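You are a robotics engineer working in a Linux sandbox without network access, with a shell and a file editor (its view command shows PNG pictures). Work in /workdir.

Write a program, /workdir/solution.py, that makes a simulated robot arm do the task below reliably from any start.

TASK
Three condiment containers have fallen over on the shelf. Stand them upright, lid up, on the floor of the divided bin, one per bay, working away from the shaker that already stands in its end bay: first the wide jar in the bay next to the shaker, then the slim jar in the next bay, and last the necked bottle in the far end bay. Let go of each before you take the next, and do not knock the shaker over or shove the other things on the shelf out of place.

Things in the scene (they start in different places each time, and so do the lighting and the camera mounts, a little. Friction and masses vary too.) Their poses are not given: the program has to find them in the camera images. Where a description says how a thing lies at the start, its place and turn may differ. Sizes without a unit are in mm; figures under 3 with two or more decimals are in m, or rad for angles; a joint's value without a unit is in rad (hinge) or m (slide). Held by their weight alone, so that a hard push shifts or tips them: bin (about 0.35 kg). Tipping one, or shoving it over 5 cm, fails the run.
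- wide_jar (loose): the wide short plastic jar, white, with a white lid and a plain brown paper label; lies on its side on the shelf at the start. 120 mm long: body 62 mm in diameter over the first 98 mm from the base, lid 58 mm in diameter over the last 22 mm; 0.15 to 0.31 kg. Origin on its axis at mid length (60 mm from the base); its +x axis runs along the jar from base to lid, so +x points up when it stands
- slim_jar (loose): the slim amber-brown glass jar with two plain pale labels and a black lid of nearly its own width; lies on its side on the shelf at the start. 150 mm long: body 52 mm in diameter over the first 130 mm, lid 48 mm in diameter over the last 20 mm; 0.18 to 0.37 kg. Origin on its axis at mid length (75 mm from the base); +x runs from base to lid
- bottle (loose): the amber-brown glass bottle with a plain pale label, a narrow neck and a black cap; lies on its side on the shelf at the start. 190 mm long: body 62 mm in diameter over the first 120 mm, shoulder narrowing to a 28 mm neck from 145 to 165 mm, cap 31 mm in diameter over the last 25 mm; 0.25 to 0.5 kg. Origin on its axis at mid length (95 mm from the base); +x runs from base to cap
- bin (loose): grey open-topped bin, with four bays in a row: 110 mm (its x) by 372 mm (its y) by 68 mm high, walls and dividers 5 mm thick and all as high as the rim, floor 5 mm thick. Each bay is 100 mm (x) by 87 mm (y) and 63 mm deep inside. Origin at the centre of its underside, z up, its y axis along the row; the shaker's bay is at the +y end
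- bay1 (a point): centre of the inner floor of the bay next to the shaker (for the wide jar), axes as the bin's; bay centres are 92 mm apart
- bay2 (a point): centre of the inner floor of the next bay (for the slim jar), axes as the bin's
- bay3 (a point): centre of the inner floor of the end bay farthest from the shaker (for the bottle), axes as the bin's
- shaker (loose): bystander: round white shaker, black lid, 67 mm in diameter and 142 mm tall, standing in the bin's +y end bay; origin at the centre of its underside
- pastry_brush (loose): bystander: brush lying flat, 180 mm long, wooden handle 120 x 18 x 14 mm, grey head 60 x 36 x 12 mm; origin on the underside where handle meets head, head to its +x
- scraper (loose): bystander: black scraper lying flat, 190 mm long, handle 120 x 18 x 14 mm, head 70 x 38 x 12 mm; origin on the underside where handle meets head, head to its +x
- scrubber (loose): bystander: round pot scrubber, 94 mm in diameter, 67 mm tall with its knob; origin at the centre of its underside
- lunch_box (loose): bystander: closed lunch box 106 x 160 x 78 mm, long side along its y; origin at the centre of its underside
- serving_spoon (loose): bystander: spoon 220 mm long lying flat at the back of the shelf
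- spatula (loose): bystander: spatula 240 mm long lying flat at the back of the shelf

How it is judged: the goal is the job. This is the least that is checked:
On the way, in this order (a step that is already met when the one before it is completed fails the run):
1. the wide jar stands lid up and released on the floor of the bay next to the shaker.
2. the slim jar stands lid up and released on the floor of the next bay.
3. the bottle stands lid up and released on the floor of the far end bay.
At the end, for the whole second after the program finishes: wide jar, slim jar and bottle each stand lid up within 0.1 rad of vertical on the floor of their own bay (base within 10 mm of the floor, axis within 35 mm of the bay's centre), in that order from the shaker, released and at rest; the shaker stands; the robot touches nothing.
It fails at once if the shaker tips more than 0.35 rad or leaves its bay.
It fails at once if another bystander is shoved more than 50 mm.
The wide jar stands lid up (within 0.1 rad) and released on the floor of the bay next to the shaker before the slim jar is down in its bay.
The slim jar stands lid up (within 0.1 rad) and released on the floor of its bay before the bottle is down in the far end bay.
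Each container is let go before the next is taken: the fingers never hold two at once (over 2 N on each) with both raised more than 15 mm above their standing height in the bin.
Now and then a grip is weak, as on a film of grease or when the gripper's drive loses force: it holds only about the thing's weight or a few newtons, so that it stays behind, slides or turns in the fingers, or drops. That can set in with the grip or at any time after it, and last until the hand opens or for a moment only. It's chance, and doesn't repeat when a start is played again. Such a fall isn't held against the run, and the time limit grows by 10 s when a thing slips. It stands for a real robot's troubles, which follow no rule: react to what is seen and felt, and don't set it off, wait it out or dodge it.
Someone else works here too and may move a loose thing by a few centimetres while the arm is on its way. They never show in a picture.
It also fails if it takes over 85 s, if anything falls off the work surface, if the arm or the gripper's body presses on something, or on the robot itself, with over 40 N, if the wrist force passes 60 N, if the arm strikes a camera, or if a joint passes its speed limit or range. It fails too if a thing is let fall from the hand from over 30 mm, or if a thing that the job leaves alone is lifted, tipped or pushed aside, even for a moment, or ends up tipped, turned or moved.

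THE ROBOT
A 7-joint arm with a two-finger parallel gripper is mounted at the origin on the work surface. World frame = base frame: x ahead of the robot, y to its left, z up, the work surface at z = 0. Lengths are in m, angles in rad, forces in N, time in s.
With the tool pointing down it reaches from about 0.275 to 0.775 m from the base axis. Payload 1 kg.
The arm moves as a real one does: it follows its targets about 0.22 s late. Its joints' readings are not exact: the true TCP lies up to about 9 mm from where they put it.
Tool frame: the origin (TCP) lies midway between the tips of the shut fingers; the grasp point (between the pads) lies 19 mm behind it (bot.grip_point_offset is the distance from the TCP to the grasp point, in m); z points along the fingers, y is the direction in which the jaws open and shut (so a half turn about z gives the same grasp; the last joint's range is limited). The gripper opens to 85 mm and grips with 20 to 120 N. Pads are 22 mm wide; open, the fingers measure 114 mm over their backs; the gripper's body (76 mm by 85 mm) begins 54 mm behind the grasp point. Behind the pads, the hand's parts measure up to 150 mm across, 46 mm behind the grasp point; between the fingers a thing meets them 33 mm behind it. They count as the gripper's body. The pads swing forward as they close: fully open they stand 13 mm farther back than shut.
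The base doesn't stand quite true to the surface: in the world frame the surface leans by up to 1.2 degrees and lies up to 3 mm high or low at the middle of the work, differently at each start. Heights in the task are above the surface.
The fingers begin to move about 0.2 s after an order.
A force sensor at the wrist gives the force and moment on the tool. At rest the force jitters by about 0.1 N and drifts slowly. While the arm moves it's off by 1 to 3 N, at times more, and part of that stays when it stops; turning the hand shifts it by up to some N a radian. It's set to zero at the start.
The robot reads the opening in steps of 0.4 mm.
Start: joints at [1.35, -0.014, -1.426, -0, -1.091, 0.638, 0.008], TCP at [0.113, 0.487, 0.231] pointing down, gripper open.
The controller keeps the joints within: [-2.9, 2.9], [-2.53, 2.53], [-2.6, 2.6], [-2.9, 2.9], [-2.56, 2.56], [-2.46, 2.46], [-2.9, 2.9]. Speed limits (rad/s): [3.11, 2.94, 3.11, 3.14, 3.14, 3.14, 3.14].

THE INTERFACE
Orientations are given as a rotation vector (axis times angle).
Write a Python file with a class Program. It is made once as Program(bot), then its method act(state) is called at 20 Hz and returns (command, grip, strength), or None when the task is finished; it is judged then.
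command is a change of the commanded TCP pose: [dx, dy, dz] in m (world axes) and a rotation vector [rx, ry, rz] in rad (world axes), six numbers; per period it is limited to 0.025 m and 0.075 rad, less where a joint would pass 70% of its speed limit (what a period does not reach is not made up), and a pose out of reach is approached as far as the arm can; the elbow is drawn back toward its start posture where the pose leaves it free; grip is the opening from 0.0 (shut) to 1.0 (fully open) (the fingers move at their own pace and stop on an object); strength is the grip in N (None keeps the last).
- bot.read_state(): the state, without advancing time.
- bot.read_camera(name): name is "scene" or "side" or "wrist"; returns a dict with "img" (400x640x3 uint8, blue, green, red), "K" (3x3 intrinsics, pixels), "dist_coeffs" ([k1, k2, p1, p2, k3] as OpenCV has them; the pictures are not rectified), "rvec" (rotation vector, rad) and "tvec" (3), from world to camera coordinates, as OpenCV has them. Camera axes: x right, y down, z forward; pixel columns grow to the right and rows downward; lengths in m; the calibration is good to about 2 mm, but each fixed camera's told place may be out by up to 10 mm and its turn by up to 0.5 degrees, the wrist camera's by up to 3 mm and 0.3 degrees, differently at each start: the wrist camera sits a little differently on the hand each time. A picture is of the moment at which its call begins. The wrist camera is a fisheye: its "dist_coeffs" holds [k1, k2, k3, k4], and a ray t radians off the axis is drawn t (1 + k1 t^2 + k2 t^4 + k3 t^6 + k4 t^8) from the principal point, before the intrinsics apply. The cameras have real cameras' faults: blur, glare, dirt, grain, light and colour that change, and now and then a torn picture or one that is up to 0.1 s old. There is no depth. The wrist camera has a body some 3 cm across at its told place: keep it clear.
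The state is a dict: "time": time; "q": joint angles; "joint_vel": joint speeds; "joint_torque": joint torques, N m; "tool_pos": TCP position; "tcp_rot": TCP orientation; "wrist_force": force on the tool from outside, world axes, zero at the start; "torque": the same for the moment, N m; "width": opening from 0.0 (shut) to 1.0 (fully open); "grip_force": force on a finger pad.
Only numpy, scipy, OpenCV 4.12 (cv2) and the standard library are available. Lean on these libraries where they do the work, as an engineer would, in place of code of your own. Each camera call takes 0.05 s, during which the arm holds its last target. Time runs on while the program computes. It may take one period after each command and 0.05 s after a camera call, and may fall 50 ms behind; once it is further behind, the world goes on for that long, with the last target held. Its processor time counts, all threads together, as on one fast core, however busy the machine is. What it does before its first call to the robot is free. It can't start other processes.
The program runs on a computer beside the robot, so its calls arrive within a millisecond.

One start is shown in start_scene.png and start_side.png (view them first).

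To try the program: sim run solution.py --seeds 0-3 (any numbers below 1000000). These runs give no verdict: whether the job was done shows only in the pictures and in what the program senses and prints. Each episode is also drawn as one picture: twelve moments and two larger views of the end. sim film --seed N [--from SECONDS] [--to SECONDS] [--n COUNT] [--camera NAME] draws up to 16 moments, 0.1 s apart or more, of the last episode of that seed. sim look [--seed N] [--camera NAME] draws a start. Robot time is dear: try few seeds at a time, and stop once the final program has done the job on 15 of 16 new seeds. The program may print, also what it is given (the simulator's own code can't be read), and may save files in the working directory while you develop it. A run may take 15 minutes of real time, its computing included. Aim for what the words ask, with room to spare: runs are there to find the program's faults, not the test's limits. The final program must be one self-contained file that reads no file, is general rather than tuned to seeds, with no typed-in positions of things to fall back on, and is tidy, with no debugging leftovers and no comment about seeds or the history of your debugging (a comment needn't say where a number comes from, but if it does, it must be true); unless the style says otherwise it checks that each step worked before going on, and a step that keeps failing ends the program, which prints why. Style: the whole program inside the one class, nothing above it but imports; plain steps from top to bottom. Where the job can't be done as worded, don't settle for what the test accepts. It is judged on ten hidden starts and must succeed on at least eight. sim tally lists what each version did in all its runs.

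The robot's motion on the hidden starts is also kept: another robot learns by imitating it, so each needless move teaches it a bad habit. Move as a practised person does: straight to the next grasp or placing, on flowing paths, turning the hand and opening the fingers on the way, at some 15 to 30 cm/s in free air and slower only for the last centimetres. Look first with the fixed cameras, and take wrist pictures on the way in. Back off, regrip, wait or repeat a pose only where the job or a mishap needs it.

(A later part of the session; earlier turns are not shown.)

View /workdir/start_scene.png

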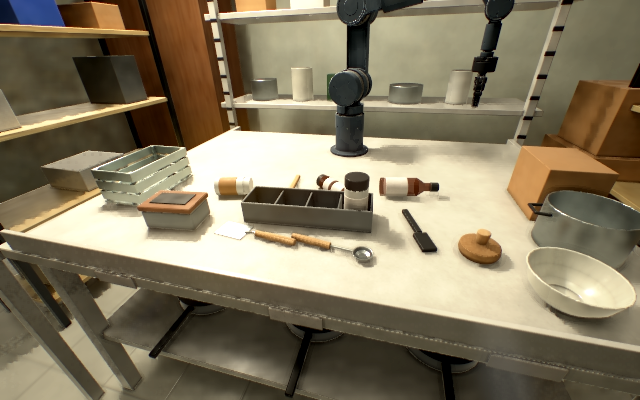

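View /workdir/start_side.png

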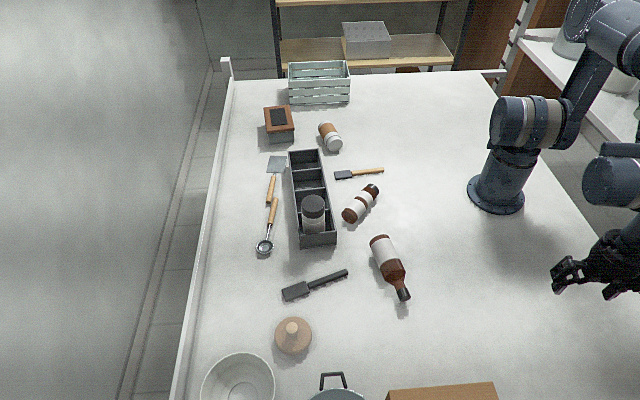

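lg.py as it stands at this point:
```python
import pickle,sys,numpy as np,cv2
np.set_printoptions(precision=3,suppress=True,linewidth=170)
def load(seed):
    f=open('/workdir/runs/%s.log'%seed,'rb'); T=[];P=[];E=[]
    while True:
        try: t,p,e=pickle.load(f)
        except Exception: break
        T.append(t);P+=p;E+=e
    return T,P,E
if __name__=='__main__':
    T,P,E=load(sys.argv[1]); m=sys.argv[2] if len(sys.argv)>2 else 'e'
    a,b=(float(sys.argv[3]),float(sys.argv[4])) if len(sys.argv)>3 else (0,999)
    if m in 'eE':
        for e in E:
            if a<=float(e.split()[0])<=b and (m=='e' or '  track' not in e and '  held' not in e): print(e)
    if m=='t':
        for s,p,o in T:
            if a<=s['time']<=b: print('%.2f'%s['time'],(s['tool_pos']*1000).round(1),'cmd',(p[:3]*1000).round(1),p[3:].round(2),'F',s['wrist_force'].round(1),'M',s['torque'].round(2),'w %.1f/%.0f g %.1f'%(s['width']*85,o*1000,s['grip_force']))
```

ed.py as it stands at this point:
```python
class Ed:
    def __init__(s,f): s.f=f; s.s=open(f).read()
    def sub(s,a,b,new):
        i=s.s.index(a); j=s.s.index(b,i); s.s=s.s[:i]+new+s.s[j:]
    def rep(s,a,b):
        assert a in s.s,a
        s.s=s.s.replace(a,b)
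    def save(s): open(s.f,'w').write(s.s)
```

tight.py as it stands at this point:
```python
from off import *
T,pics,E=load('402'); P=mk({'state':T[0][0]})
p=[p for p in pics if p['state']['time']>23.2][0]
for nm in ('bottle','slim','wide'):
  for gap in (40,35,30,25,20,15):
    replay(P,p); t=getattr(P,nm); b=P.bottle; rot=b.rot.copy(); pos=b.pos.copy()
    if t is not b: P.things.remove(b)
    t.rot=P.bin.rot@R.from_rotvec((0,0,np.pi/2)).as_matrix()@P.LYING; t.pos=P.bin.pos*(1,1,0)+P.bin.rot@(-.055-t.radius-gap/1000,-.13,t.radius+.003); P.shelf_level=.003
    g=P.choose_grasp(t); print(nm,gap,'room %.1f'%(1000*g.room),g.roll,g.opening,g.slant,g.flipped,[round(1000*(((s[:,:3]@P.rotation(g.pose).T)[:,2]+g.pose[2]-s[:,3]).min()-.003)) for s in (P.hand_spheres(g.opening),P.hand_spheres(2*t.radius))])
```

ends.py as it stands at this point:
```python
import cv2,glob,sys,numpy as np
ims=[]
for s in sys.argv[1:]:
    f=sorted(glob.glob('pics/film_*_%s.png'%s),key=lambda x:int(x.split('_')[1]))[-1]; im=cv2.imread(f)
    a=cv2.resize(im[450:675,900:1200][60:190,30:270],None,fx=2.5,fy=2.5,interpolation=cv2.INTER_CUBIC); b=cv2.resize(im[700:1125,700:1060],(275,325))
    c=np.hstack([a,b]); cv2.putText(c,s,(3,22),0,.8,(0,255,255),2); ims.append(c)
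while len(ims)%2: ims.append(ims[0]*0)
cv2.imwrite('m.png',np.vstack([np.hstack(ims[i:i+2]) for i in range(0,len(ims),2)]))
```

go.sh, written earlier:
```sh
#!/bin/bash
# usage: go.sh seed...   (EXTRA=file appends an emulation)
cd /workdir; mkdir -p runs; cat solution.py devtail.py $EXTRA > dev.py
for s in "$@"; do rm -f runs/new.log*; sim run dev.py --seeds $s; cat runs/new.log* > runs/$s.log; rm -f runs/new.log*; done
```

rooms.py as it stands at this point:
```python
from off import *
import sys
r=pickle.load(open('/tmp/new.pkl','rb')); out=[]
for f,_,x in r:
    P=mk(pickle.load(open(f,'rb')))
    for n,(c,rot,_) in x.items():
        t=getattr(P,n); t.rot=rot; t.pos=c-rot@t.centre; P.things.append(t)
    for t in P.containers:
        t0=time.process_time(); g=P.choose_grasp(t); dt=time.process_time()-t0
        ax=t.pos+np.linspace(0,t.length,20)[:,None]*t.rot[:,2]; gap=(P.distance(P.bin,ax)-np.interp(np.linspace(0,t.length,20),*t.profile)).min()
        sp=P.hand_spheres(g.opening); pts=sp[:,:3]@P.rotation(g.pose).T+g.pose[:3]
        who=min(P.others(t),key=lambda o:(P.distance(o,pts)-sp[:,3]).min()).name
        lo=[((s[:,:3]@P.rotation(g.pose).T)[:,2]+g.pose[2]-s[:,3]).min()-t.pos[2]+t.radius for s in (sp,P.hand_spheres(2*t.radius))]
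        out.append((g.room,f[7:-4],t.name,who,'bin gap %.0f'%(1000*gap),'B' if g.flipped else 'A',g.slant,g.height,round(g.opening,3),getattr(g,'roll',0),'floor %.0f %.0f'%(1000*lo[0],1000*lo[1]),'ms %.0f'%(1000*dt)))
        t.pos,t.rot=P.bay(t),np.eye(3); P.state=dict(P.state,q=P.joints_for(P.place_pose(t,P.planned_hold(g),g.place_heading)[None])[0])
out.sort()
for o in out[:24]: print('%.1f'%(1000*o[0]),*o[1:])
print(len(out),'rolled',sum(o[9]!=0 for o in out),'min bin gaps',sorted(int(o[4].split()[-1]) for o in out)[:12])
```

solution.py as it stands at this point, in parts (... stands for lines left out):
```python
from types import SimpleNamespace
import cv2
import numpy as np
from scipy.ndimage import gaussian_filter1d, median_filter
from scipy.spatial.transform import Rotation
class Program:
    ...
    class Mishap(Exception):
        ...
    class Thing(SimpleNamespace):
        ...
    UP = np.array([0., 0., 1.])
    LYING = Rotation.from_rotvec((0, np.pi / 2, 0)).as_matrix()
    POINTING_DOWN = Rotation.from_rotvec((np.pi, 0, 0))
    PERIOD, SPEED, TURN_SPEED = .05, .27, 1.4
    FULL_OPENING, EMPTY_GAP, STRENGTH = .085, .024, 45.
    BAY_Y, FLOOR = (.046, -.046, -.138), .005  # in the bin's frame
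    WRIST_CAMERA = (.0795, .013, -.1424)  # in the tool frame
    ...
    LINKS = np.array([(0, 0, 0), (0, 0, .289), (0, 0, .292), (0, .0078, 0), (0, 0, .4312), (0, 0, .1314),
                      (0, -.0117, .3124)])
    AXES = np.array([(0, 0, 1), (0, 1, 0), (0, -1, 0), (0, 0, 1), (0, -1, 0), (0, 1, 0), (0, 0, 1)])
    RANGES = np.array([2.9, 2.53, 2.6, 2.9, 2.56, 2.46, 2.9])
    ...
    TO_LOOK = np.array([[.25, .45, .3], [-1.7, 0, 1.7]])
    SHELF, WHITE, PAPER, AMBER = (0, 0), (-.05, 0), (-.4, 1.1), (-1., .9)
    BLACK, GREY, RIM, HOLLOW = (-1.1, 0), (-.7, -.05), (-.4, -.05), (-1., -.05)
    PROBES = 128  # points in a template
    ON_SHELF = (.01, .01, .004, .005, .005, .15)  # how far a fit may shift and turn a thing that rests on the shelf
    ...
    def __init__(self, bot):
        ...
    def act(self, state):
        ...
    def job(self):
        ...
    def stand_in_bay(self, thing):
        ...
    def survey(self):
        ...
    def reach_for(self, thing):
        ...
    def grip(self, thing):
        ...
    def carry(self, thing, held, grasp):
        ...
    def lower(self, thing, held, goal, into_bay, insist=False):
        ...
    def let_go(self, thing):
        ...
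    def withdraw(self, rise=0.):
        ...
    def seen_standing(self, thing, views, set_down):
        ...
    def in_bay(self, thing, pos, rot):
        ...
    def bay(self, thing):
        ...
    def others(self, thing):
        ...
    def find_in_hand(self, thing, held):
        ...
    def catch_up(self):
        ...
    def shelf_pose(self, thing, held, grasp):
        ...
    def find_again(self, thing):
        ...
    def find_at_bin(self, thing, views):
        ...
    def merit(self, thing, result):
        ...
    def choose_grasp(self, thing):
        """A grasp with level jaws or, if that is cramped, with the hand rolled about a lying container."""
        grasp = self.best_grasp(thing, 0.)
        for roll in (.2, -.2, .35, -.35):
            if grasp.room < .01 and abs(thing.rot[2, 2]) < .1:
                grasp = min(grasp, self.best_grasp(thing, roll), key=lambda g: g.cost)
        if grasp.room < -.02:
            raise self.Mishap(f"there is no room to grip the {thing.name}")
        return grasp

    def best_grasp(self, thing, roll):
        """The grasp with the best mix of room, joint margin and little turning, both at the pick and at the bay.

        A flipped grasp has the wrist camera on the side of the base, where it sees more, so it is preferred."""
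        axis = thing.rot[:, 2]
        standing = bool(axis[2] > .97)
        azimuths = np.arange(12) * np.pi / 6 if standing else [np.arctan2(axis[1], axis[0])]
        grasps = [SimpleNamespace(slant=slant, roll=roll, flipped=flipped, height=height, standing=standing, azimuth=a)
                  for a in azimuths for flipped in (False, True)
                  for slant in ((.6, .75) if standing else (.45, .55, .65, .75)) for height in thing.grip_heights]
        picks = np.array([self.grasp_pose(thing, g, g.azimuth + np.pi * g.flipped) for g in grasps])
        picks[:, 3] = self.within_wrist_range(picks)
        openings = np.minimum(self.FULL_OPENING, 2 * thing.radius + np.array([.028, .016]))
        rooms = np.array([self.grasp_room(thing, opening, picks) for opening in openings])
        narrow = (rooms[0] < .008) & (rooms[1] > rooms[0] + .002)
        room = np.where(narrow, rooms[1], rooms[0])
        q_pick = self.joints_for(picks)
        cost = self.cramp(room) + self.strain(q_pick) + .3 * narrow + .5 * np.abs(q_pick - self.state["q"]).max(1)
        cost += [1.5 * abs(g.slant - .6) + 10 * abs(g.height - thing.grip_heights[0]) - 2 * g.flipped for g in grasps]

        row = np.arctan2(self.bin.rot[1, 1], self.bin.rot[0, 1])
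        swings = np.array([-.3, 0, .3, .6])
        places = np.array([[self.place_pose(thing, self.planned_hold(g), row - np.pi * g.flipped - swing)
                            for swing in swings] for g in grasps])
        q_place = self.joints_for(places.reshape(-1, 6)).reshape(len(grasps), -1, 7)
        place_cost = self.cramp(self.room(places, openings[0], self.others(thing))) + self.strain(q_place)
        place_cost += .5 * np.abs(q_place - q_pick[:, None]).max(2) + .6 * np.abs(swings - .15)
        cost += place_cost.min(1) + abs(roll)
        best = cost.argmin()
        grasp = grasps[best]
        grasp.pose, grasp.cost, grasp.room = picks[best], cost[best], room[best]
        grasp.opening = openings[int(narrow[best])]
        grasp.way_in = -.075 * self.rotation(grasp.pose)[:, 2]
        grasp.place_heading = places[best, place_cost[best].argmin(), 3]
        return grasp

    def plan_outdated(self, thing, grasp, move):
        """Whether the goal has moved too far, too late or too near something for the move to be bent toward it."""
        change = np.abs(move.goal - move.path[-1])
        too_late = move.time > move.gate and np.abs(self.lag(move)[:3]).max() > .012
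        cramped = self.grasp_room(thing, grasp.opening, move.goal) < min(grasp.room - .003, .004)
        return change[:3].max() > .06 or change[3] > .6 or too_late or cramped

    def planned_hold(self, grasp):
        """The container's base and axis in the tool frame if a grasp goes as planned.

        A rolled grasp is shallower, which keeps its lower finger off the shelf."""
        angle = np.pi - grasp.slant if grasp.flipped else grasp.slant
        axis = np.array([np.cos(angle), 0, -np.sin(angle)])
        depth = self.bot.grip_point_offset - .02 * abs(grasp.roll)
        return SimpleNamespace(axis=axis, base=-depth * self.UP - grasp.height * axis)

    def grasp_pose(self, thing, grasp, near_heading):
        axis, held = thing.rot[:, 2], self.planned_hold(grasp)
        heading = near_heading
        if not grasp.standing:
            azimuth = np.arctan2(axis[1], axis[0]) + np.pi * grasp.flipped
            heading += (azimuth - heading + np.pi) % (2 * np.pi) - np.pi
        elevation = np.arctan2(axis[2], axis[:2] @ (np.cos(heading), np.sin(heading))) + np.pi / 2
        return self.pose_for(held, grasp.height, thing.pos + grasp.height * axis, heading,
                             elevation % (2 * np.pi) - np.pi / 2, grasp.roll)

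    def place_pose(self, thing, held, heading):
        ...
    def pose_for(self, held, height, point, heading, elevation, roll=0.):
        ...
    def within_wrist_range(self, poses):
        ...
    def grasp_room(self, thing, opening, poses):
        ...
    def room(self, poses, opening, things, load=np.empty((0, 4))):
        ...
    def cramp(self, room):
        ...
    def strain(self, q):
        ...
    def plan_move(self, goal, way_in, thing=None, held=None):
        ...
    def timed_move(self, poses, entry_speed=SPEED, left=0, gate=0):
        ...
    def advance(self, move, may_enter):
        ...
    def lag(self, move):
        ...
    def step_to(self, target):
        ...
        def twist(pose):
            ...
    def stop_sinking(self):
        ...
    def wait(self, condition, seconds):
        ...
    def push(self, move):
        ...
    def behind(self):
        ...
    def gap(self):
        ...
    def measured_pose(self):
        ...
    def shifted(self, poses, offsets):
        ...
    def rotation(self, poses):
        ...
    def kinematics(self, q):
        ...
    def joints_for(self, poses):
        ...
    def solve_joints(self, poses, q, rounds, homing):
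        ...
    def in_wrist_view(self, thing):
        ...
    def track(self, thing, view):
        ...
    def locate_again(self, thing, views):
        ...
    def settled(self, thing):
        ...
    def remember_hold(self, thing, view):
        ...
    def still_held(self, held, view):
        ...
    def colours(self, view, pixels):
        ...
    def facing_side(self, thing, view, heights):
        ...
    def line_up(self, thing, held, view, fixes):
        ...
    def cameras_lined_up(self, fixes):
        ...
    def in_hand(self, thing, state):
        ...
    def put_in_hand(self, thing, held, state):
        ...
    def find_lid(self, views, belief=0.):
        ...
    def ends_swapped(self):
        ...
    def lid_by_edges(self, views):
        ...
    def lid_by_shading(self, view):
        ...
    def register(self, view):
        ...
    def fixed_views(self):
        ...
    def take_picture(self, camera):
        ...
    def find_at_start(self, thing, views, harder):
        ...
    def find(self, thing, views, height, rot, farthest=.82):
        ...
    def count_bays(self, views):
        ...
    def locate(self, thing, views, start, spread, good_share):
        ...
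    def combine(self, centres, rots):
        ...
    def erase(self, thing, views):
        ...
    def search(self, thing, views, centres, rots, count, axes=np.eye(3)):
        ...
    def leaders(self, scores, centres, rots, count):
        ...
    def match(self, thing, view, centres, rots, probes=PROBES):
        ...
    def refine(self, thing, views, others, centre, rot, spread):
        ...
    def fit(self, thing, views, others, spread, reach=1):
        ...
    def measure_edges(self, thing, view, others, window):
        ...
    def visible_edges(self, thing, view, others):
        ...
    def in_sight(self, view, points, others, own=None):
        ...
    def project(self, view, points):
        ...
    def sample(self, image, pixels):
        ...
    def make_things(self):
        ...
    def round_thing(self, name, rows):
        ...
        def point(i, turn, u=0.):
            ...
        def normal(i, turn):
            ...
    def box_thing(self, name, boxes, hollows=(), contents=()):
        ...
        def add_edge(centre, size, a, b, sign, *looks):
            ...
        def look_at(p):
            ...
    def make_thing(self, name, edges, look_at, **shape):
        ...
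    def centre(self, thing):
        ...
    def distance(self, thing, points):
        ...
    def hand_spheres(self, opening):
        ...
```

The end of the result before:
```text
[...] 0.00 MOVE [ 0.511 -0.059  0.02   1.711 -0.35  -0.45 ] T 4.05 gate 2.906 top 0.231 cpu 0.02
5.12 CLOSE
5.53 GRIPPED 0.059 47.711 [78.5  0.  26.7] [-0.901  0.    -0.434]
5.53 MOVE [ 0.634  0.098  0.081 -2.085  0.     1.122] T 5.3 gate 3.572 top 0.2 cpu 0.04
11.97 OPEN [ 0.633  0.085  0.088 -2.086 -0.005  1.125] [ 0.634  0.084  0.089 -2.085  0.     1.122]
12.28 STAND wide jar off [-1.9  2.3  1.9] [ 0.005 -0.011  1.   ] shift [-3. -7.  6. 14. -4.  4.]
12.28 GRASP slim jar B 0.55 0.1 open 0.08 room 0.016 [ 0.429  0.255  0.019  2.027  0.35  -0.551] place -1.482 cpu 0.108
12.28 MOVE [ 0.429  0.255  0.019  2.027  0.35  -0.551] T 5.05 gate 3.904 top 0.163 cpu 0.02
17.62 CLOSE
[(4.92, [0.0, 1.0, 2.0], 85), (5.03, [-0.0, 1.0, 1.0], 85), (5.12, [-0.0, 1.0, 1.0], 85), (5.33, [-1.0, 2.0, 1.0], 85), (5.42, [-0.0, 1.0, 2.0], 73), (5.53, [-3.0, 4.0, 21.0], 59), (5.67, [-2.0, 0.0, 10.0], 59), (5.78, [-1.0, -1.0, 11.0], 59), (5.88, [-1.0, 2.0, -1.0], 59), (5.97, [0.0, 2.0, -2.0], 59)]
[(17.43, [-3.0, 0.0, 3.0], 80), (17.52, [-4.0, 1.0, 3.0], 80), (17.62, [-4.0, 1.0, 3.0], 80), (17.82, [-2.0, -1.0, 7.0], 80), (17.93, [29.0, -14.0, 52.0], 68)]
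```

```bash
cd /workdir && export OMP_NUM_THREADS=1 OPENBLAS_NUM_THREADS=1 && python lg.py 307 t 17.4 18.1 | cut -c1-170; python lg.py 307 e 16 18 | cut -c1-170; cat > closef.py <<'E'
from lg import *
import glob,re
out={}
for f in sorted(glob.glob('runs/*.log')):
    sd=f[5:-4]; T,P,E=load(sd); name=None
    for e in E:
        if 'GRASP' in e: name=e.split()[2]
        if 'CLOSE' in e:
            t=float(e.split()[0]); S=[s for s,_,_ in T if t-.1<s['time']<t+.7]
            if len(S)<4: continue
            f0=S[0]['wrist_force']; r={'slim':52}.get(name,62)
            free=max([s['wrist_force'][2]-f0[2] for s in S if s['width']*85>r+3]+[0]); pk=max(s['wrist_force'][2]-f0[2] for s in S)
            out.setdefault(name,[]).append((sd,round(float(free)),round(float(pk))))
for k,v in out.items(): print(k,' '.join('%s:%d/%d'%x for x in v))
E
python closef.py
```

```text
17.43 [437.4 253.3  22.7] cmd [433.7 255.5  16.1] [ 2.03  0.35 -0.56] F [-2.9  0.4  3. ] M [-0.19 -0.35  0.07] w 80.0/80 g 0.0
17.48 [436.6 253.9  21.2] cmd [433.5 255.6  15.8] [ 2.03  0.35 -0.56] F [-3.1  0.7  2.9] M [-0.19 -0.34  0.07] w 80.0/80 g 0.0
17.52 [435.7 254.4  19.9] cmd [433.4 255.7  15.7] [ 2.03  0.35 -0.56] F [-3.6  0.5  2.5] M [-0.18 -0.33  0.06] w 80.0/80 g 0.0
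17.57 [435.1 254.9  18.8] cmd [433.4 255.7  15.7] [ 2.03  0.35 -0.56] F [-3.3  0.4  2.8] M [-0.21 -0.34  0.05] w 80.0/80 g 0.0
17.62 [434.6 255.2  18. ] cmd [433.4 255.7  15.7] [ 2.03  0.35 -0.56] F [-3.8  1.   3. ] M [-0.21 -0.32  0.04] w 80.0/0 g 0.0
17.68 [434.2 255.4  17.5] cmd [433.4 255.7  15.7] [ 2.03  0.35 -0.56] F [-3.8  0.9  2.5] M [-0.19 -0.32  0.05] w 80.0/0 g 0.0
17.82 [434.1 255.7  16.8] cmd [433.4 255.7  15.7] [ 2.03  0.35 -0.56] F [-2.1 -1.3  6.8] M [-0.25 -0.34  0.06] w 80.0/0 g 2.1
17.88 [436.6 256.3  16.3] cmd [433.4 255.7  15.7] [ 2.03  0.35 -0.56] F [13.4 -4.5 25.5] M [ 0.61 -1.92 -0.95] w 74.3/0 g 11.6
17.93 [440.3 257.3  15.9] cmd [433.4 255.7  15.7] [ 2.03  0.35 -0.56] F [ 28.7 -14.4  52.1] M [ 0.95 -2.89 -1.52] w 67.5/0 g 25.9
17.98 [444.  258.1  15.9] cmd [433.4 255.7  15.7] [ 2.03  0.35 -0.56] F [ 33.2 -12.5  49.8] M [ 1.08 -3.61 -1.88] w 60.4/0 g 24.3
16.12   track slim jar n 1 share 0.709 score 1.392 [394.6 341.1  24.5] [ 0.447 -0.894 -0.008] -> [394.5 341.4  23.2] ms 16
16.38   track slim jar n 1 share 0.713 score 1.363 [394.9 341.3  26.2] [ 0.446 -0.895 -0.01 ] -> [394.6 341.1  24.5] ms 16
16.62   track slim jar n 1 share 0.755 score 1.518 [395.3 341.4  26.2] [ 0.439 -0.898 -0.012] -> [395.3 341.4  26.2] ms 12
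16.88   track slim jar n 1 share 0.763 score 1.592 [395.8 340.7  28.2] [ 0.438 -0.899 -0.015] -> [395.3 341.4  26.2] ms 16
17.62 CLOSE
wide 1:1/12 10:0/9 105:0/4 11:0/14 12:0/5 13:1/12 13:0/10 14:1/10 14:0/6 14a:0/10 15:0/11 16:0/14 17:1/8 18:1/14 19:0/4 2:1/11 20:0/12 205:0/13 207:2/10 21:0/13 22:0/8 23:1/4 23:1/12 24:1/7 24:0/8 3:1/14 304:2/13 307:1/19 4:1/10 402:0/6 5:0/9 6:1/11 7:1/9 8:0/9 9:1/9
slim 1:0/5 10:2/9 105:0/6 11:0/8 12:0/3 13:1/4 13:1/5 14:0/6 15:0/7 16:0/14 17:1/7 18:0/10 19:0/4 2:0/11 20:1/10 205:1/12 207:1/11 21:0/10 22:0/4 23:0/7 24:0/5 3:0/10 304:0/4 307:50/50 4:1/14 402:0/7 5:1/10 5:0/6 6:0/8 7:1/10 8:0/3 9:0/10
bottle 1:1/16 10:1/11 105:1/8 11:0/11 12:0/7 13:0/13 13:1/10 14:1/12 15:0/14 16:0/11 17:0/9 18:0/10 19:1/14 2:0/11 20:0/9 205:0/8 207:1/12 21:1/11 22:1/10 23:0/12 24:1/12 24:1/12 3:0/8 304:2/12 4:0/8 402:0/9 5:1/10 6:0/15 7:1/8 8:0/15 9:1/10
```

```bash
cd /workdir && export OMP_NUM_THREADS=1 OPENBLAS_NUM_THREADS=1 && python - <<'E'
from ed import Ed
e=Ed('solution.py')
e.rep("for roll in (.2, -.2, .35, -.35):","for roll in (.2, -.2):")
e.rep("def planned_hold(self, grasp):","def planned_hold(self, thing, grasp):")
e.rep("A rolled grasp is shallower, which keeps its lower finger off the shelf.","A finger that touches the shelf jams as it closes, so a thin container or a rolled hand means less depth.")
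e.rep("""        depth = self.bot.grip_point_offset - .02 * abs(grasp.roll)
""","""        headroom = thing.radius - (thing.radius + .013) * abs(grasp.roll)
        depth = self.bot.grip_point_offset - max(0, .029 - headroom) / np.cos(grasp.slant)
""")
e.rep("self.planned_hold(g)","self.planned_hold(thing, g)")
e.rep("self.planned_hold(grasp)","self.planned_hold(thing, grasp)")
e.save()
E
sed -i 's/P.planned_hold(g)/P.planned_hold(t,g)/' rooms.py; sed -i 's/(.35,-.35)/(.2,-.2)/' emu9.py; awk 'length>120{print FILENAME": "FNR}' solution.py; python tight.py; python rooms.py | head -8; EXTRA=emu9.py ./go.sh 307; python lg.py 307 E | cut -c1-200; python closef.py | grep -o ' 307:[0-9/]*'
```

```text
bottle 40 room 13.1 0.2 0.085 0.55 True [17, 13]
bottle 35 room 12.7 0.2 0.085 0.45 True [18, 14]
bottle 30 room 9.7 0.2 0.078 0.45 True [16, 14]
bottle 25 room 5.7 0.2 0.078 0.55 True [16, 14]
bottle 20 room 0.7 0.2 0.078 0.55 True [16, 14]
bottle 15 room -4.3 0.2 0.078 0.55 True [16, 14]
slim 40 room 11.7 0.2 0.08 0.45 True [15, 11]
slim 35 room 9.5 0.2 0.08 0.45 True [15, 11]
slim 30 room 5.5 0.2 0.08 0.55 True [15, 12]
slim 25 room 3.9 0.2 0.068 0.45 True [13, 12]
slim 20 room 0.8 0.2 0.068 0.55 True [13, 12]
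slim 15 room -4.2 0.2 0.068 0.55 True [13, 12]
wide 40 room 7.3 0.2 0.085 0.75 True [17, 14]
wide 35 room 4.1 0.2 0.085 0.75 True [17, 14]
wide 30 room 2.5 0.2 0.085 0.75 True [17, 14]
wide 25 room 2.4 0.2 0.085 0.75 True [17, 14]
wide 20 room -0.2 0.2 0.078 0.75 True [16, 14]
wide 15 room -4.9 0.2 0.078 0.75 True [16, 14]
9.1 316 wide jar lunch box bin gap 132 B 0.45 0.086 0.085 0.0 floor 22 16 ms 70
11.5 28 wide jar bin bin gap 58 B 0.65 0.086 0.085 0.0 floor 21 15 ms 27
12.0 301 bottle bin bin gap 40 B 0.55 0.111 0.085 0.0 floor 22 15 ms 35
12.4 14 bottle bin bin gap 47 B 0.65 0.095 0.085 0.0 floor 21 15 ms 34
12.7 12 bottle lunch box bin gap 138 B 0.55 0.104 0.085 0.2 floor 19 15 ms 64
12.8 402 slim jar lunch box bin gap 100 A 0.55 0.1 0.08 0.0 floor 18 12 ms 31
13.4 316 bottle scrubber bin gap 147 B 0.55 0.104 0.085 0.0 floor 22 15 ms 31
13.5 302 slim jar bottle bin gap 135 B 0.55 0.1 0.08 0.0 floor 18 12 ms 33
seed 307: ran (34.05 s, 0.75 s of it while the program computed)
  peaks (forces smoothed over 0.04 s; joint_speed as a share of its limit): {'wrist_N': 22.97, 'joint_speed': 0.51}
  printed:
    All three stand in their bays.
seed 307 drawn, picture: /workdir/pics/film_116_307.png
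1 run
0.00 GRASP wide jar B 0.65 0.086 open 0.085 room 0.02 [ 0.509 -0.058  0.022  1.711 -0.2   -0.65 ] place -1.485 cpu 0.048
0.00 MOVE [ 0.509 -0.058  0.022  1.711 -0.2   -0.65 ] T 4.1 gate 2.961 top 0.231 cpu 0.016
5.10 CLOSE
5.50 GRIPPED 0.059 48.967 [70.3  0.  41. ] [-0.797  0.    -0.604]
5.50 MOVE [ 0.627  0.1    0.08  -1.485  0.     0.922] T 4.85 gate 3.147 top 0.183 cpu 0.036
11.35 OPEN [ 0.629  0.085  0.087 -1.485 -0.     0.921] [ 0.629  0.084  0.088 -1.485  0.     0.922]
11.65 STAND wide jar off [-1.7  1.   1.3] [-0.006 -0.     1.   ] shift [-2. -8.  8. 14. -5.  5.]
11.65 GRASP slim jar B 0.55 0.1 open 0.08 room 0.024 [ 0.434  0.252  0.025  2.028  0.2   -0.551] place -1.483 cpu 0.12
11.65 MOVE [ 0.434  0.252  0.025  2.028  0.2   -0.551] T 4.55 gate 3.409 top 0.152 cpu 0.032
16.50 CLOSE
16.95 GRIPPED 0.049 47.926 [87.2  0.  45. ] [-0.848  0.    -0.53 ]
16.95 MOVE [ 0.637 -0.009  0.1   -1.483  0.     1.012] T 5.25 gate 3.533 top 0.272 cpu 0.02
22.90 OPEN [ 6.350e-01 -6.000e-03  1.020e-01 -1.482e+00 -1.000e-03  1.012e+00] [ 0.636 -0.007  0.102 -1.483  0.     1.012]
23.20 STAND slim jar off [0.8 0.8 1. ] [-0.025 -0.01   1.   ] shift [-4. -4.  9. 12. -3.  2.]
23.20 GRASP bottle B 0.55 0.104 open 0.085 room 0.019 [ 0.501 -0.31   0.011 -2.14  -0.2   -0.549] place -1.481 cpu 0.12
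23.20 MOVE [ 0.501 -0.31   0.011 -2.14  -0.2   -0.549] T 3.05 gate 1.899 top 0.134 cpu 0.032
26.40 CLOSE
26.80 GRIPPED 0.06 47.235 [89.   0.  44.5] [-0.851 -0.    -0.525]
26.80 MOVE [ 0.644 -0.097  0.098 -1.481  0.     1.018] T 3.5 gate 1.797 top 0.198 cpu 0.04
31.05 OPEN [ 6.430e-01 -9.600e-02  1.020e-01 -1.480e+00  1.000e-03  1.017e+00] [ 0.643 -0.096  0.102 -1.481  0.     1.018]
31.35 STAND bottle off [ 0.4  2.7 -0.6] [ 0.    -0.021  1.   ] shift [-4. -2. 12. 10. -1.  4.]
32.65 STAND wide jar off [ 0.6 -1.6  0.4] [ 0.011 -0.002  1.   ] shift [-4. -2. 12. 10. -1.  4.]
32.65 STAND slim jar off [2.1 0.1 0.8] [-0.008 -0.015  1.   ] shift [-4. -2. 12. 10. -1.  4.]
32.65 STAND bottle off [ 1.6  4.  -0.2] [ 0.005 -0.032  0.999] shift [-4. -2. 12. 10. -1.  4.]
 307:0/18
 307:1/16
 307:0/19
```

```bash
cd /workdir && cp solution.py v13.py && for f in emu*.py; do echo "== $f"; cat $f; done
```

```text
== emu1.py

Base2 = Program
class Program(Base2):
    # (container, try) -> (start after grip, duration, slack in mm over the gripped opening)
    PLAN = {("wide jar",0):(0,99,2.0), ("slim jar",0):(1.3,.2,2.6), ("bottle",0):(0,99,1.6)}
    def grip(s,t):
        s.n=getattr(s,'n',{}); k=s.n.get(t.name,0); s.n[t.name]=k+1
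        h=yield from Base2.grip(s,t)
        s.weak=(s.state['time'],s.gap(),s.PLAN.get((t.name,k))); return h
    def act(s,state):
        r=Base2.act(s,state); w=getattr(s,'weak',None)
        if r is not None and w and w[2]:
            if s.opening>0: s.weak=None
            elif w[2][0]<=state['time']-w[0]<w[2][0]+w[2][1] and s.gap()>w[1]-.003 and not getattr(s,'gone',0)==w[0]:
                if abs(state['grip_force'])<.05 and state['time']-w[0]>w[2][0]+.6: s.gone=w[0]
                r=(r[0],(w[1]+w[2][2]/1000)/.085,r[2])
        return r
== emu2.py

Base2 = Program
class Program(Base2):
    # container -> (horizontal distance to bay at which it starts, ticks, slack mm)
    PLAN = {"wide jar":(.012,8,3.), "slim jar":(.075,8,3.), "bottle":(.03,1,2.4)}
    def grip(s,t):
        s.n=getattr(s,'n',{}); k=s.n.get(t.name,0); s.n[t.name]=k+1
        h=yield from Base2.grip(s,t)
        s.weak=[t,h,s.gap(),s.PLAN[t.name][1]] if k==0 else None; s.on=False; return h
    def act(s,state):
        r=Base2.act(s,state); w=getattr(s,'weak',None)
        if r is not None and w and s.opening==0:
            t,h=w[:2]; d,n,sl=s.PLAN[t.name]
            base=Rotation.from_rotvec(state['tcp_rot']).apply(h.base)+state['tool_pos']
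            s.on=s.on or np.linalg.norm((base-s.bay(t))[:2])<d
            if s.on and w[3]>0:
                w[3]-=1; r=(r[0],(w[2]+sl/1000)/.085,r[2]); s.log('WEAK',base-s.bay(t))
        return r
== emu3.py

Base2 = Program
class Program(Base2):
    done=set()
    def carry(s,t,held,grasp):
        if t.name=='wide jar' and t.name not in s.done:
            s.done.add(t.name); s.cramp=lambda r:np.array([9,0]); p=s.shelf_pose(t,held,grasp); del s.cramp
            yield from s.lower(t,held,p,False); s.put_in_hand(t,held,s.state); raise s.Mishap('TEST standing')
        return (yield from Base2.carry(s,t,held,grasp))
    def lower(s,t,held,goal,*a):
        if t.name=='slim jar' and t.name not in s.done:
            s.done.add(t.name); o=s.place_pose; s.place_pose=lambda *x:o(*x)+(.034,0,0,0,0)
            r=yield from Base2.lower(s,t,held,goal+(.034,0,0,0,0),*a); del s.place_pose; return r
        return (yield from Base2.lower(s,t,held,goal,*a))
== emu4.py

Base2 = Program
class Program(Base2):
    done=set()
    def carry(s,t,held,grasp):
        if t.name=='bottle' and t.name not in s.done:
            s.done.add(t.name); s.cramp=lambda r:np.array([99,0]); p=s.shelf_pose(t,held,grasp); del s.cramp
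            yield from s.lower(t,held,p,False); s.put_in_hand(t,held,s.state); raise s.Mishap('TEST standing')
        if t.name=='wide jar' and t.name not in s.done:
            s.done.add(t.name); s.cramp=lambda r:np.array([0,99]); p=s.shelf_pose(t,held,grasp); del s.cramp
            yield from s.lower(t,held,p,False); s.put_in_hand(t,held,s.state); raise s.Mishap('TEST lying')
        return (yield from Base2.carry(s,t,held,grasp))
    def lower(s,t,held,goal,*a):
        if t.name=='slim jar' and t.name not in s.done:
            s.done.add(t.name); o=s.place_pose; s.place_pose=lambda *x:o(*x)+(.034,0,0,0,0)
            r=yield from Base2.lower(s,t,held,goal+(.034,0,0,0,0),*a); del s.place_pose; return r
        return (yield from Base2.lower(s,t,held,goal,*a))
== emu5.py

Base2 = Program
class Program(Base2):
    # wide: first scene picture is old; slim: second side+scene are old; bottle: believed bin off by 18 mm along the row
    cnt={}
    def line_up(s,t,h,v,fx):
        k=(t.name,v.camera); s.cnt[k]=s.cnt.get(k,0)+1
        if (k==('wide jar','scene') and s.cnt[k]==1) or (t.name=='slim jar' and s.cnt[k]==2):
            v.state=dict(v.state,tool_pos=v.state['tool_pos']+(.012,.017,0))
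        if k==('bottle','scene') and s.cnt[k]==1:
            d=np.array([0,.018,0]); s.bin.pos=s.bin.pos+d; v.eye=v.eye+d
            for c in ('side','scene'): s.camera_shift[c]+=d
        return Base2.line_up(s,t,h,v,fx)
== emu9.py

Logged = Program
class Program(Logged):
    def best_grasp(s,t,roll):
        return min((Logged.best_grasp(s,t,r) for r in (.2,-.2)),key=lambda g:g.cost)
```

```bash
cd /workdir && sed 's/PLAN = .*/PLAN = {("wide jar",0):(0,99,2.0), ("slim jar",0):(0,99,1.6)}/' emu1.py > emu10.py && cat >> emu10.py <<'E'
    done=set()
    def carry(s,t,held,grasp):
        if t.name=='bottle' and t.name not in s.done:
            s.done.add(t.name); s.cramp=lambda r:np.array([0,99]); p=s.shelf_pose(t,held,grasp); del s.cramp
            yield from s.lower(t,held,p,False); s.put_in_hand(t,held,s.state); raise s.Mishap('TEST lying')
        return (yield from Base2.carry(s,t,held,grasp))
E
EXTRA=emu10.py ./go.sh 402; python lg.py 402 E | cut -c1-200
```

```text
seed 402: ran (49.2 s, 2.6 s of it while the program computed)
  peaks (forces smoothed over 0.04 s; joint_speed as a share of its limit): {'wrist_N': 36.03, 'joint_speed': 0.56}; upsets: ['wide_jar was moved 20 mm at 1.9 s']
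  printed:
    At 4.7 s: the wide jar slipped.
    At 6.2 s: the wide jar is back on the shelf for a new grip.
    At 20.8 s: the slim jar slipped.
    At 21.5 s: the slim jar is back on the shelf for a new grip.
    At 38.1 s: TEST lying.
    All three stand in their bays.
seed 402 drawn, picture: /workdir/pics/film_117_402.png
1 run
0.00 GRASP wide jar B 0.65 0.086 open 0.085 room 0.03 [ 0.489  0.318  0.013  1.239  0.    -0.65 ] place -1.622 cpu 0.024
0.00 MOVE [ 0.489  0.318  0.013  1.239  0.    -0.65 ] T 3.05 gate 1.933 top 0.231 cpu 0.016
3.91 CLOSE
4.31 GRIPPED 0.06 48.333 [68.1 -0.  32. ] [-0.792  0.    -0.611]
4.31 MOVE [ 0.593  0.068  0.073 -1.622  0.     0.914] T 4.8 gate 3.11 top 0.249 cpu 0.02
5.06 INHAND [68.1 -0.  32. ] [-0.792  0.    -0.611] -> [60.3 -0.  41.9] [-0.779  0.    -0.627] [0.65, 0.57, 0.3, 0.49, 0.29, 0.67, 0.32]
5.06 MOVE [ 0.504  0.328  0.016  1.239  0.    -0.678] T 1.2 gate 0.612 top 0.047 cpu 0.02
6.21 OPEN [ 0.504  0.33   0.025  1.239  0.002 -0.685] [ 0.504  0.328  0.026  1.239  0.    -0.678]
6.56 NOTUP wide jar off [-82.9 343.5  32.1] [-0.326 -0.945 -0.007] shift [-1.  1.  2. -1.  5. -2.]
6.56 NOTUP wide jar off [-82.9 343.5  32.1] [-0.326 -0.945 -0.007] shift [-1.  1.  2. -1.  5. -2.]
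7.96 FOUND wide jar [0.529 0.401 0.023] [-0.324 -0.946  0.   ] [(1.27, 0.64), (1.24, 0.62), (1.18, 0.45), (1.17, 0.46), (1.15, 0.46), (1.1, 0.4)]
7.96 GRASP wide jar B 0.65 0.086 open 0.085 room 0.035 [ 0.504  0.33   0.008  1.241  0.    -0.65 ] place -1.624 cpu 0.024
7.96 MOVE [ 0.504  0.33   0.008  1.241  0.    -0.65 ] T 1.4 gate 0.264 top 0.082 cpu 0.02
10.52 CLOSE
10.92 GRIPPED 0.06 47.672 [68.6 -0.  32.9] [-0.792 -0.    -0.611]
10.92 MOVE [ 0.593  0.068  0.074 -1.624  0.     0.914] T 4.85 gate 3.122 top 0.249 cpu 0.02
16.52 OPEN [ 5.990e-01  6.300e-02  8.200e-02 -1.623e+00  1.000e-03  9.140e-01] [ 0.599  0.062  0.083 -1.624  0.     0.914]
16.82 STAND wide jar off [-2.   0.3  0.9] [-0.002 -0.008  1.   ] shift [ 5. -2.  6.  1.  0. -2.]
16.82 GRASP slim jar A 0.55 0.09 open 0.08 room 0.021 [ 0.453 -0.33   0.017 -1.262  0.     0.55 ] place 1.221 cpu 0.032
16.82 MOVE [ 0.453 -0.33   0.017 -1.262  0.     0.55 ] T 3.15 gate 2.016 top 0.125 cpu 0.02
20.02 CLOSE
20.47 GRIPPED 0.05 45.807 [-78.3   0.   30.6] [ 0.85  -0.    -0.526]
20.47 MOVE [ 0.599 -0.031  0.086  1.221  0.    -1.016] T 4.4 gate 2.662 top 0.187 cpu 0.024
21.02 INHAND [-78.3   0.   30.6] [ 0.85  -0.    -0.526] -> [-76.9   0.   33.3] [ 0.846 -0.    -0.533] [0.71, 0.79, 0.79, 0.3]
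21.02 MOVE [ 0.454 -0.33   0.015 -1.262  0.     0.562] T 0.8 gate 0.215 top 0.031 cpu 0.02
21.52 OPEN [ 4.540e-01 -3.290e-01  3.400e-02 -1.263e+00  1.000e-03  5.570e-01] [ 0.454 -0.33   0.035 -1.262  0.     0.562]
21.87 NOTUP slim jar off [-153.9 -213.6   42.8] [ 0.303 -0.953  0.005] shift [ 7. -3.  6.  1. -0. -2.]
21.87 NOTUP slim jar off [-153.9 -213.6   42.8] [ 0.303 -0.953  0.005] shift [ 7. -3.  6.  1. -0. -2.]
23.27 FOUND slim jar [ 0.43  -0.256  0.029] [ 0.307 -0.952  0.   ] [(1.51, 0.78), (0.99, 0.63), (0.93, 0.66), (0.65, 0.35), (0.61, 0.31), (0.51, 0.18)]
23.27 GRASP slim jar A 0.55 0.09 open 0.08 room 0.017 [ 0.455 -0.334  0.016 -1.259  0.     0.55 ] place 1.219 cpu 0.032
23.27 MOVE [ 0.455 -0.334  0.016 -1.259  0.     0.55 ] T 1.95 gate 0.835 top 0.146 cpu 0.016
25.81 CLOSE
26.26 GRIPPED 0.05 46.576 [-78.3   0.   31.4] [ 0.855 -0.    -0.519]
26.26 MOVE [ 0.599 -0.032  0.086  1.219  0.    -1.025] T 4.35 gate 2.644 top 0.188 cpu 0.02
31.06 OPEN [ 0.598 -0.037  0.087  1.219 -0.    -1.03 ] [ 0.597 -0.038  0.088  1.219  0.    -1.025]
31.36 STAND slim jar off [-1.5 -0.9  3.1] [-0.022 -0.041  0.999] shift [  5.  -9.  -3.  -2.  -6. -11.]
31.36 GRASP bottle B 0.55 0.104 open 0.085 room 0.014 [ 0.471 -0.042  0.012 -1.576  0.2   -0.55 ] place -1.621 cpu 0.14
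31.36 MOVE [ 0.471 -0.042  0.012 -1.576  0.2   -0.55 ] T 3.85 gate 2.723 top 0.164 cpu 0.032
36.16 CLOSE
36.56 GRIPPED 0.06 48.739 [90.5 -0.  43.3] [-0.857 -0.    -0.515]
36.56 MOVE [ 0.479 -0.034  0.019 -1.576  0.2   -0.541] T 1.2 gate 0.627 top 0.048 cpu 0.044
38.06 OPEN [ 0.48  -0.034  0.02  -1.577  0.2   -0.543] [ 0.479 -0.034  0.021 -1.576  0.2   -0.541]
38.36 NOTUP bottle off [-119.4    1.1   22.5] [ 0.006  1.    -0.003] shift [ 13. -13.  -0.  -3.  -8.  -4.]
38.36 NOTUP bottle off [-119.4    1.1   22.5] [ 0.006  1.    -0.003] shift [ 13. -13.  -0.  -3.  -8.  -4.]
39.76 FOUND bottle [ 0.475 -0.139  0.03 ] [0.005 1.    0.   ] [(1.43, 0.78), (0.98, 0.66), (0.88, 0.65), (0.63, 0.33), (0.61, 0.25), (0.47, 0.34)]
39.76 GRASP bottle B 0.55 0.104 open 0.085 room 0.013 [ 0.477 -0.041  0.021 -1.576  0.2   -0.55 ] place -1.622 cpu 0.12
39.76 MOVE [ 0.477 -0.041  0.021 -1.576  0.2   -0.55 ] T 1.35 gate 0.21 top 0.082 cpu 0.028
41.85 CLOSE
42.25 GRIPPED 0.06 48.591 [90.2 -0.  43.4] [-0.859 -0.    -0.511]
42.25 MOVE [ 0.597 -0.131  0.11  -1.622  0.     1.034] T 3.5 gate 1.778 top 0.208 cpu 0.04
46.20 OPEN [ 0.59  -0.129  0.11  -1.619  0.002  1.035] [ 0.591 -0.13   0.11  -1.622  0.     1.034]
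46.50 STAND bottle off [0.4 2.2 1.1] [-0.003 -0.019  1.   ] shift [  6. -10.  -4.  -0.  -1.  -3.]
47.80 STAND wide jar off [-1.2  1.   1.1] [-0.011  0.005  1.   ] shift [  6. -10.  -4.  -0.  -1.  -3.]
47.80 STAND slim jar off [-2.3 -1.   3.6] [-0.019  0.007  1.   ] shift [  6. -10.  -4.  -0.  -1.  -3.]
47.80 STAND bottle off [1.1 3.1 0.8] [-0.018 -0.01   1.   ] shift [  6. -10.  -4.  -0.  -1.  -3.]
```

```bash
cd /workdir && python - <<'E'
from lg import *
T,P,E=load('402')
print([(round(s['time'],2),s['wrist_force'].round(0).tolist(),round(s['width']*85)) for s,_,_ in T if np.linalg.norm(s['wrist_force'])>14])
E
sim run solution.py --seeds 410-413
```

```text
[(6.16, [-4.0, -6.0, 31.0], 59), (6.21, [-5.0, -6.0, 36.0], 59), (6.26, [-5.0, -5.0, 35.0], 59), (6.41, [-2.0, -2.0, 31.0], 59), (16.52, [2.0, 8.0, 24.0], 60), (16.57, [1.0, 6.0, 20.0], 60), (16.72, [4.0, 5.0, 18.0], 60), (21.47, [4.0, 1.0, 18.0], 48), (21.52, [5.0, 0.0, 27.0], 48), (21.57, [4.0, 4.0, 20.0], 48), (31.06, [-2.0, 4.0, 19.0], 50), (31.11, [-3.0, 3.0, 20.0], 50), (31.26, [-1.0, 1.0, 17.0], 50), (38.06, [1.0, 3.0, 14.0], 60), (46.15, [1.0, 5.0, 13.0], 59), (46.2, [3.0, 5.0, 21.0], 59), (46.25, [2.0, 4.0, 21.0], 59), (46.4, [3.0, 4.0, 20.0], 59)]
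seed 410: ran (30.74 s, 0.59 s of it while the program computed)
  peaks (forces smoothed over 0.04 s; joint_speed as a share of its limit): {'wrist_N': 20.53, 'joint_speed': 0.52}
  printed:
    All three stand in their bays.
seed 411: ran (28.5 s, 0.85 s of it while the program computed)
  peaks (forces smoothed over 0.04 s; joint_speed as a share of its limit): {'wrist_N': 24.59, 'joint_speed': 0.5}; upsets: ['wide_jar was moved 29 mm at 2.8 s']
  printed:
    At 21.2 s: the bottle slipped.
    All three stand in their bays.
seed 412: ran (29.04 s, 0.99 s of it while the program computed)
  peaks (forces smoothed over 0.04 s; joint_speed as a share of its limit): {'wrist_N': 17.89, 'joint_speed': 0.47}
  printed:
    All three stand in their bays.
seed 413: ran (33.48 s, 1.03 s of it while the program computed)
  peaks (forces smoothed over 0.04 s; joint_speed as a share of its limit): {'wrist_N': 21.45, 'joint_speed': 0.55}; upsets: ['wide_jar was moved 29 mm at 3.2 s']
  printed:
    All three stand in their bays.
seed 410 drawn, picture: /workdir/pics/film_121_410.png
seed 411 drawn, picture: /workdir/pics/film_121_411.png
seed 412 drawn, picture: /workdir/pics/film_121_412.png
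seed 413 drawn, picture: /workdir/pics/film_121_413.png
4 run
```

```bash
cd /workdir && sim run solution.py --seeds 414-417 | grep -v drawn
```

```text
seed 414: ran (28.97 s, 1.47 s of it while the program computed)
  peaks (forces smoothed over 0.04 s; joint_speed as a share of its limit): {'wrist_N': 23.32, 'joint_speed': 0.45}
  printed:
    All three stand in their bays.
seed 415: ran (28.63 s, 1.53 s of it while the program computed)
  peaks (forces smoothed over 0.04 s; joint_speed as a share of its limit): {'wrist_N': 24.63, 'joint_speed': 0.43}
  printed:
    All three stand in their bays.
seed 416: ran (30.23 s, 0.73 s of it while the program computed)
  peaks (forces smoothed over 0.04 s; joint_speed as a share of its limit): {'wrist_N': 13.99, 'joint_speed': 0.51}
  printed:
    All three stand in their bays.
seed 417: ran (28.97 s, 0.72 s of it while the program computed)
  peaks (forces smoothed over 0.04 s; joint_speed as a share of its limit): {'wrist_N': 23.26, 'joint_speed': 0.52}
  printed:
    All three stand in their bays.
4 run
```

```bash
cd /workdir && python ends.py 410 411 412 413 414 415 416 417; sim run solution.py --seeds 418-421 | grep -v drawn
```

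View /workdir/m.png

```text
seed 418: ran (32.17 s, 0.78 s of it while the program computed)
  peaks (forces smoothed over 0.04 s; joint_speed as a share of its limit): {'wrist_N': 21.54, 'joint_speed': 0.51}; upsets: ['wide_jar was moved 16 mm at 2.2 s']
  printed:
    All three stand in their bays.
seed 419: ran (29.72 s, 1.12 s of it while the program computed)
  peaks (forces smoothed over 0.04 s; joint_speed as a share of its limit): {'wrist_N': 13.92, 'joint_speed': 0.57}; upsets: ['wide_jar was moved 33 mm at 4.2 s']
  printed:
    All three stand in their bays.
seed 420: ran (39.63 s, 0.82 s of it while the program computed)
  peaks (forces smoothed over 0.04 s; joint_speed as a share of its limit): {'wrist_N': 20.55, 'joint_speed': 0.51}
  printed:
    At 6.4 s: the wide jar slipped.
    At 7.1 s: the wide jar slipped.
    At 9.1 s: the wide jar is back on the shelf for a new grip.
    All three stand in their bays.
seed 421: ran (45.98 s, 1.13 s of it while the program computed)
  peaks (forces smoothed over 0.04 s; joint_speed as a share of its limit): {'wrist_N': 21.05, 'joint_speed': 0.45}; upsets: ['wide_jar was moved 26 mm at 3.9 s']
  printed:
    At 17.7 s: the slim jar slipped.
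    At 28.4 s: the bottle slipped.
    At 32.0 s: the bottle is back on the shelf for a new grip.
    At 37.5 s: the bottle slipped.
    At 40.0 s: the bottle slipped.
    All three stand in their bays.
4 run
```

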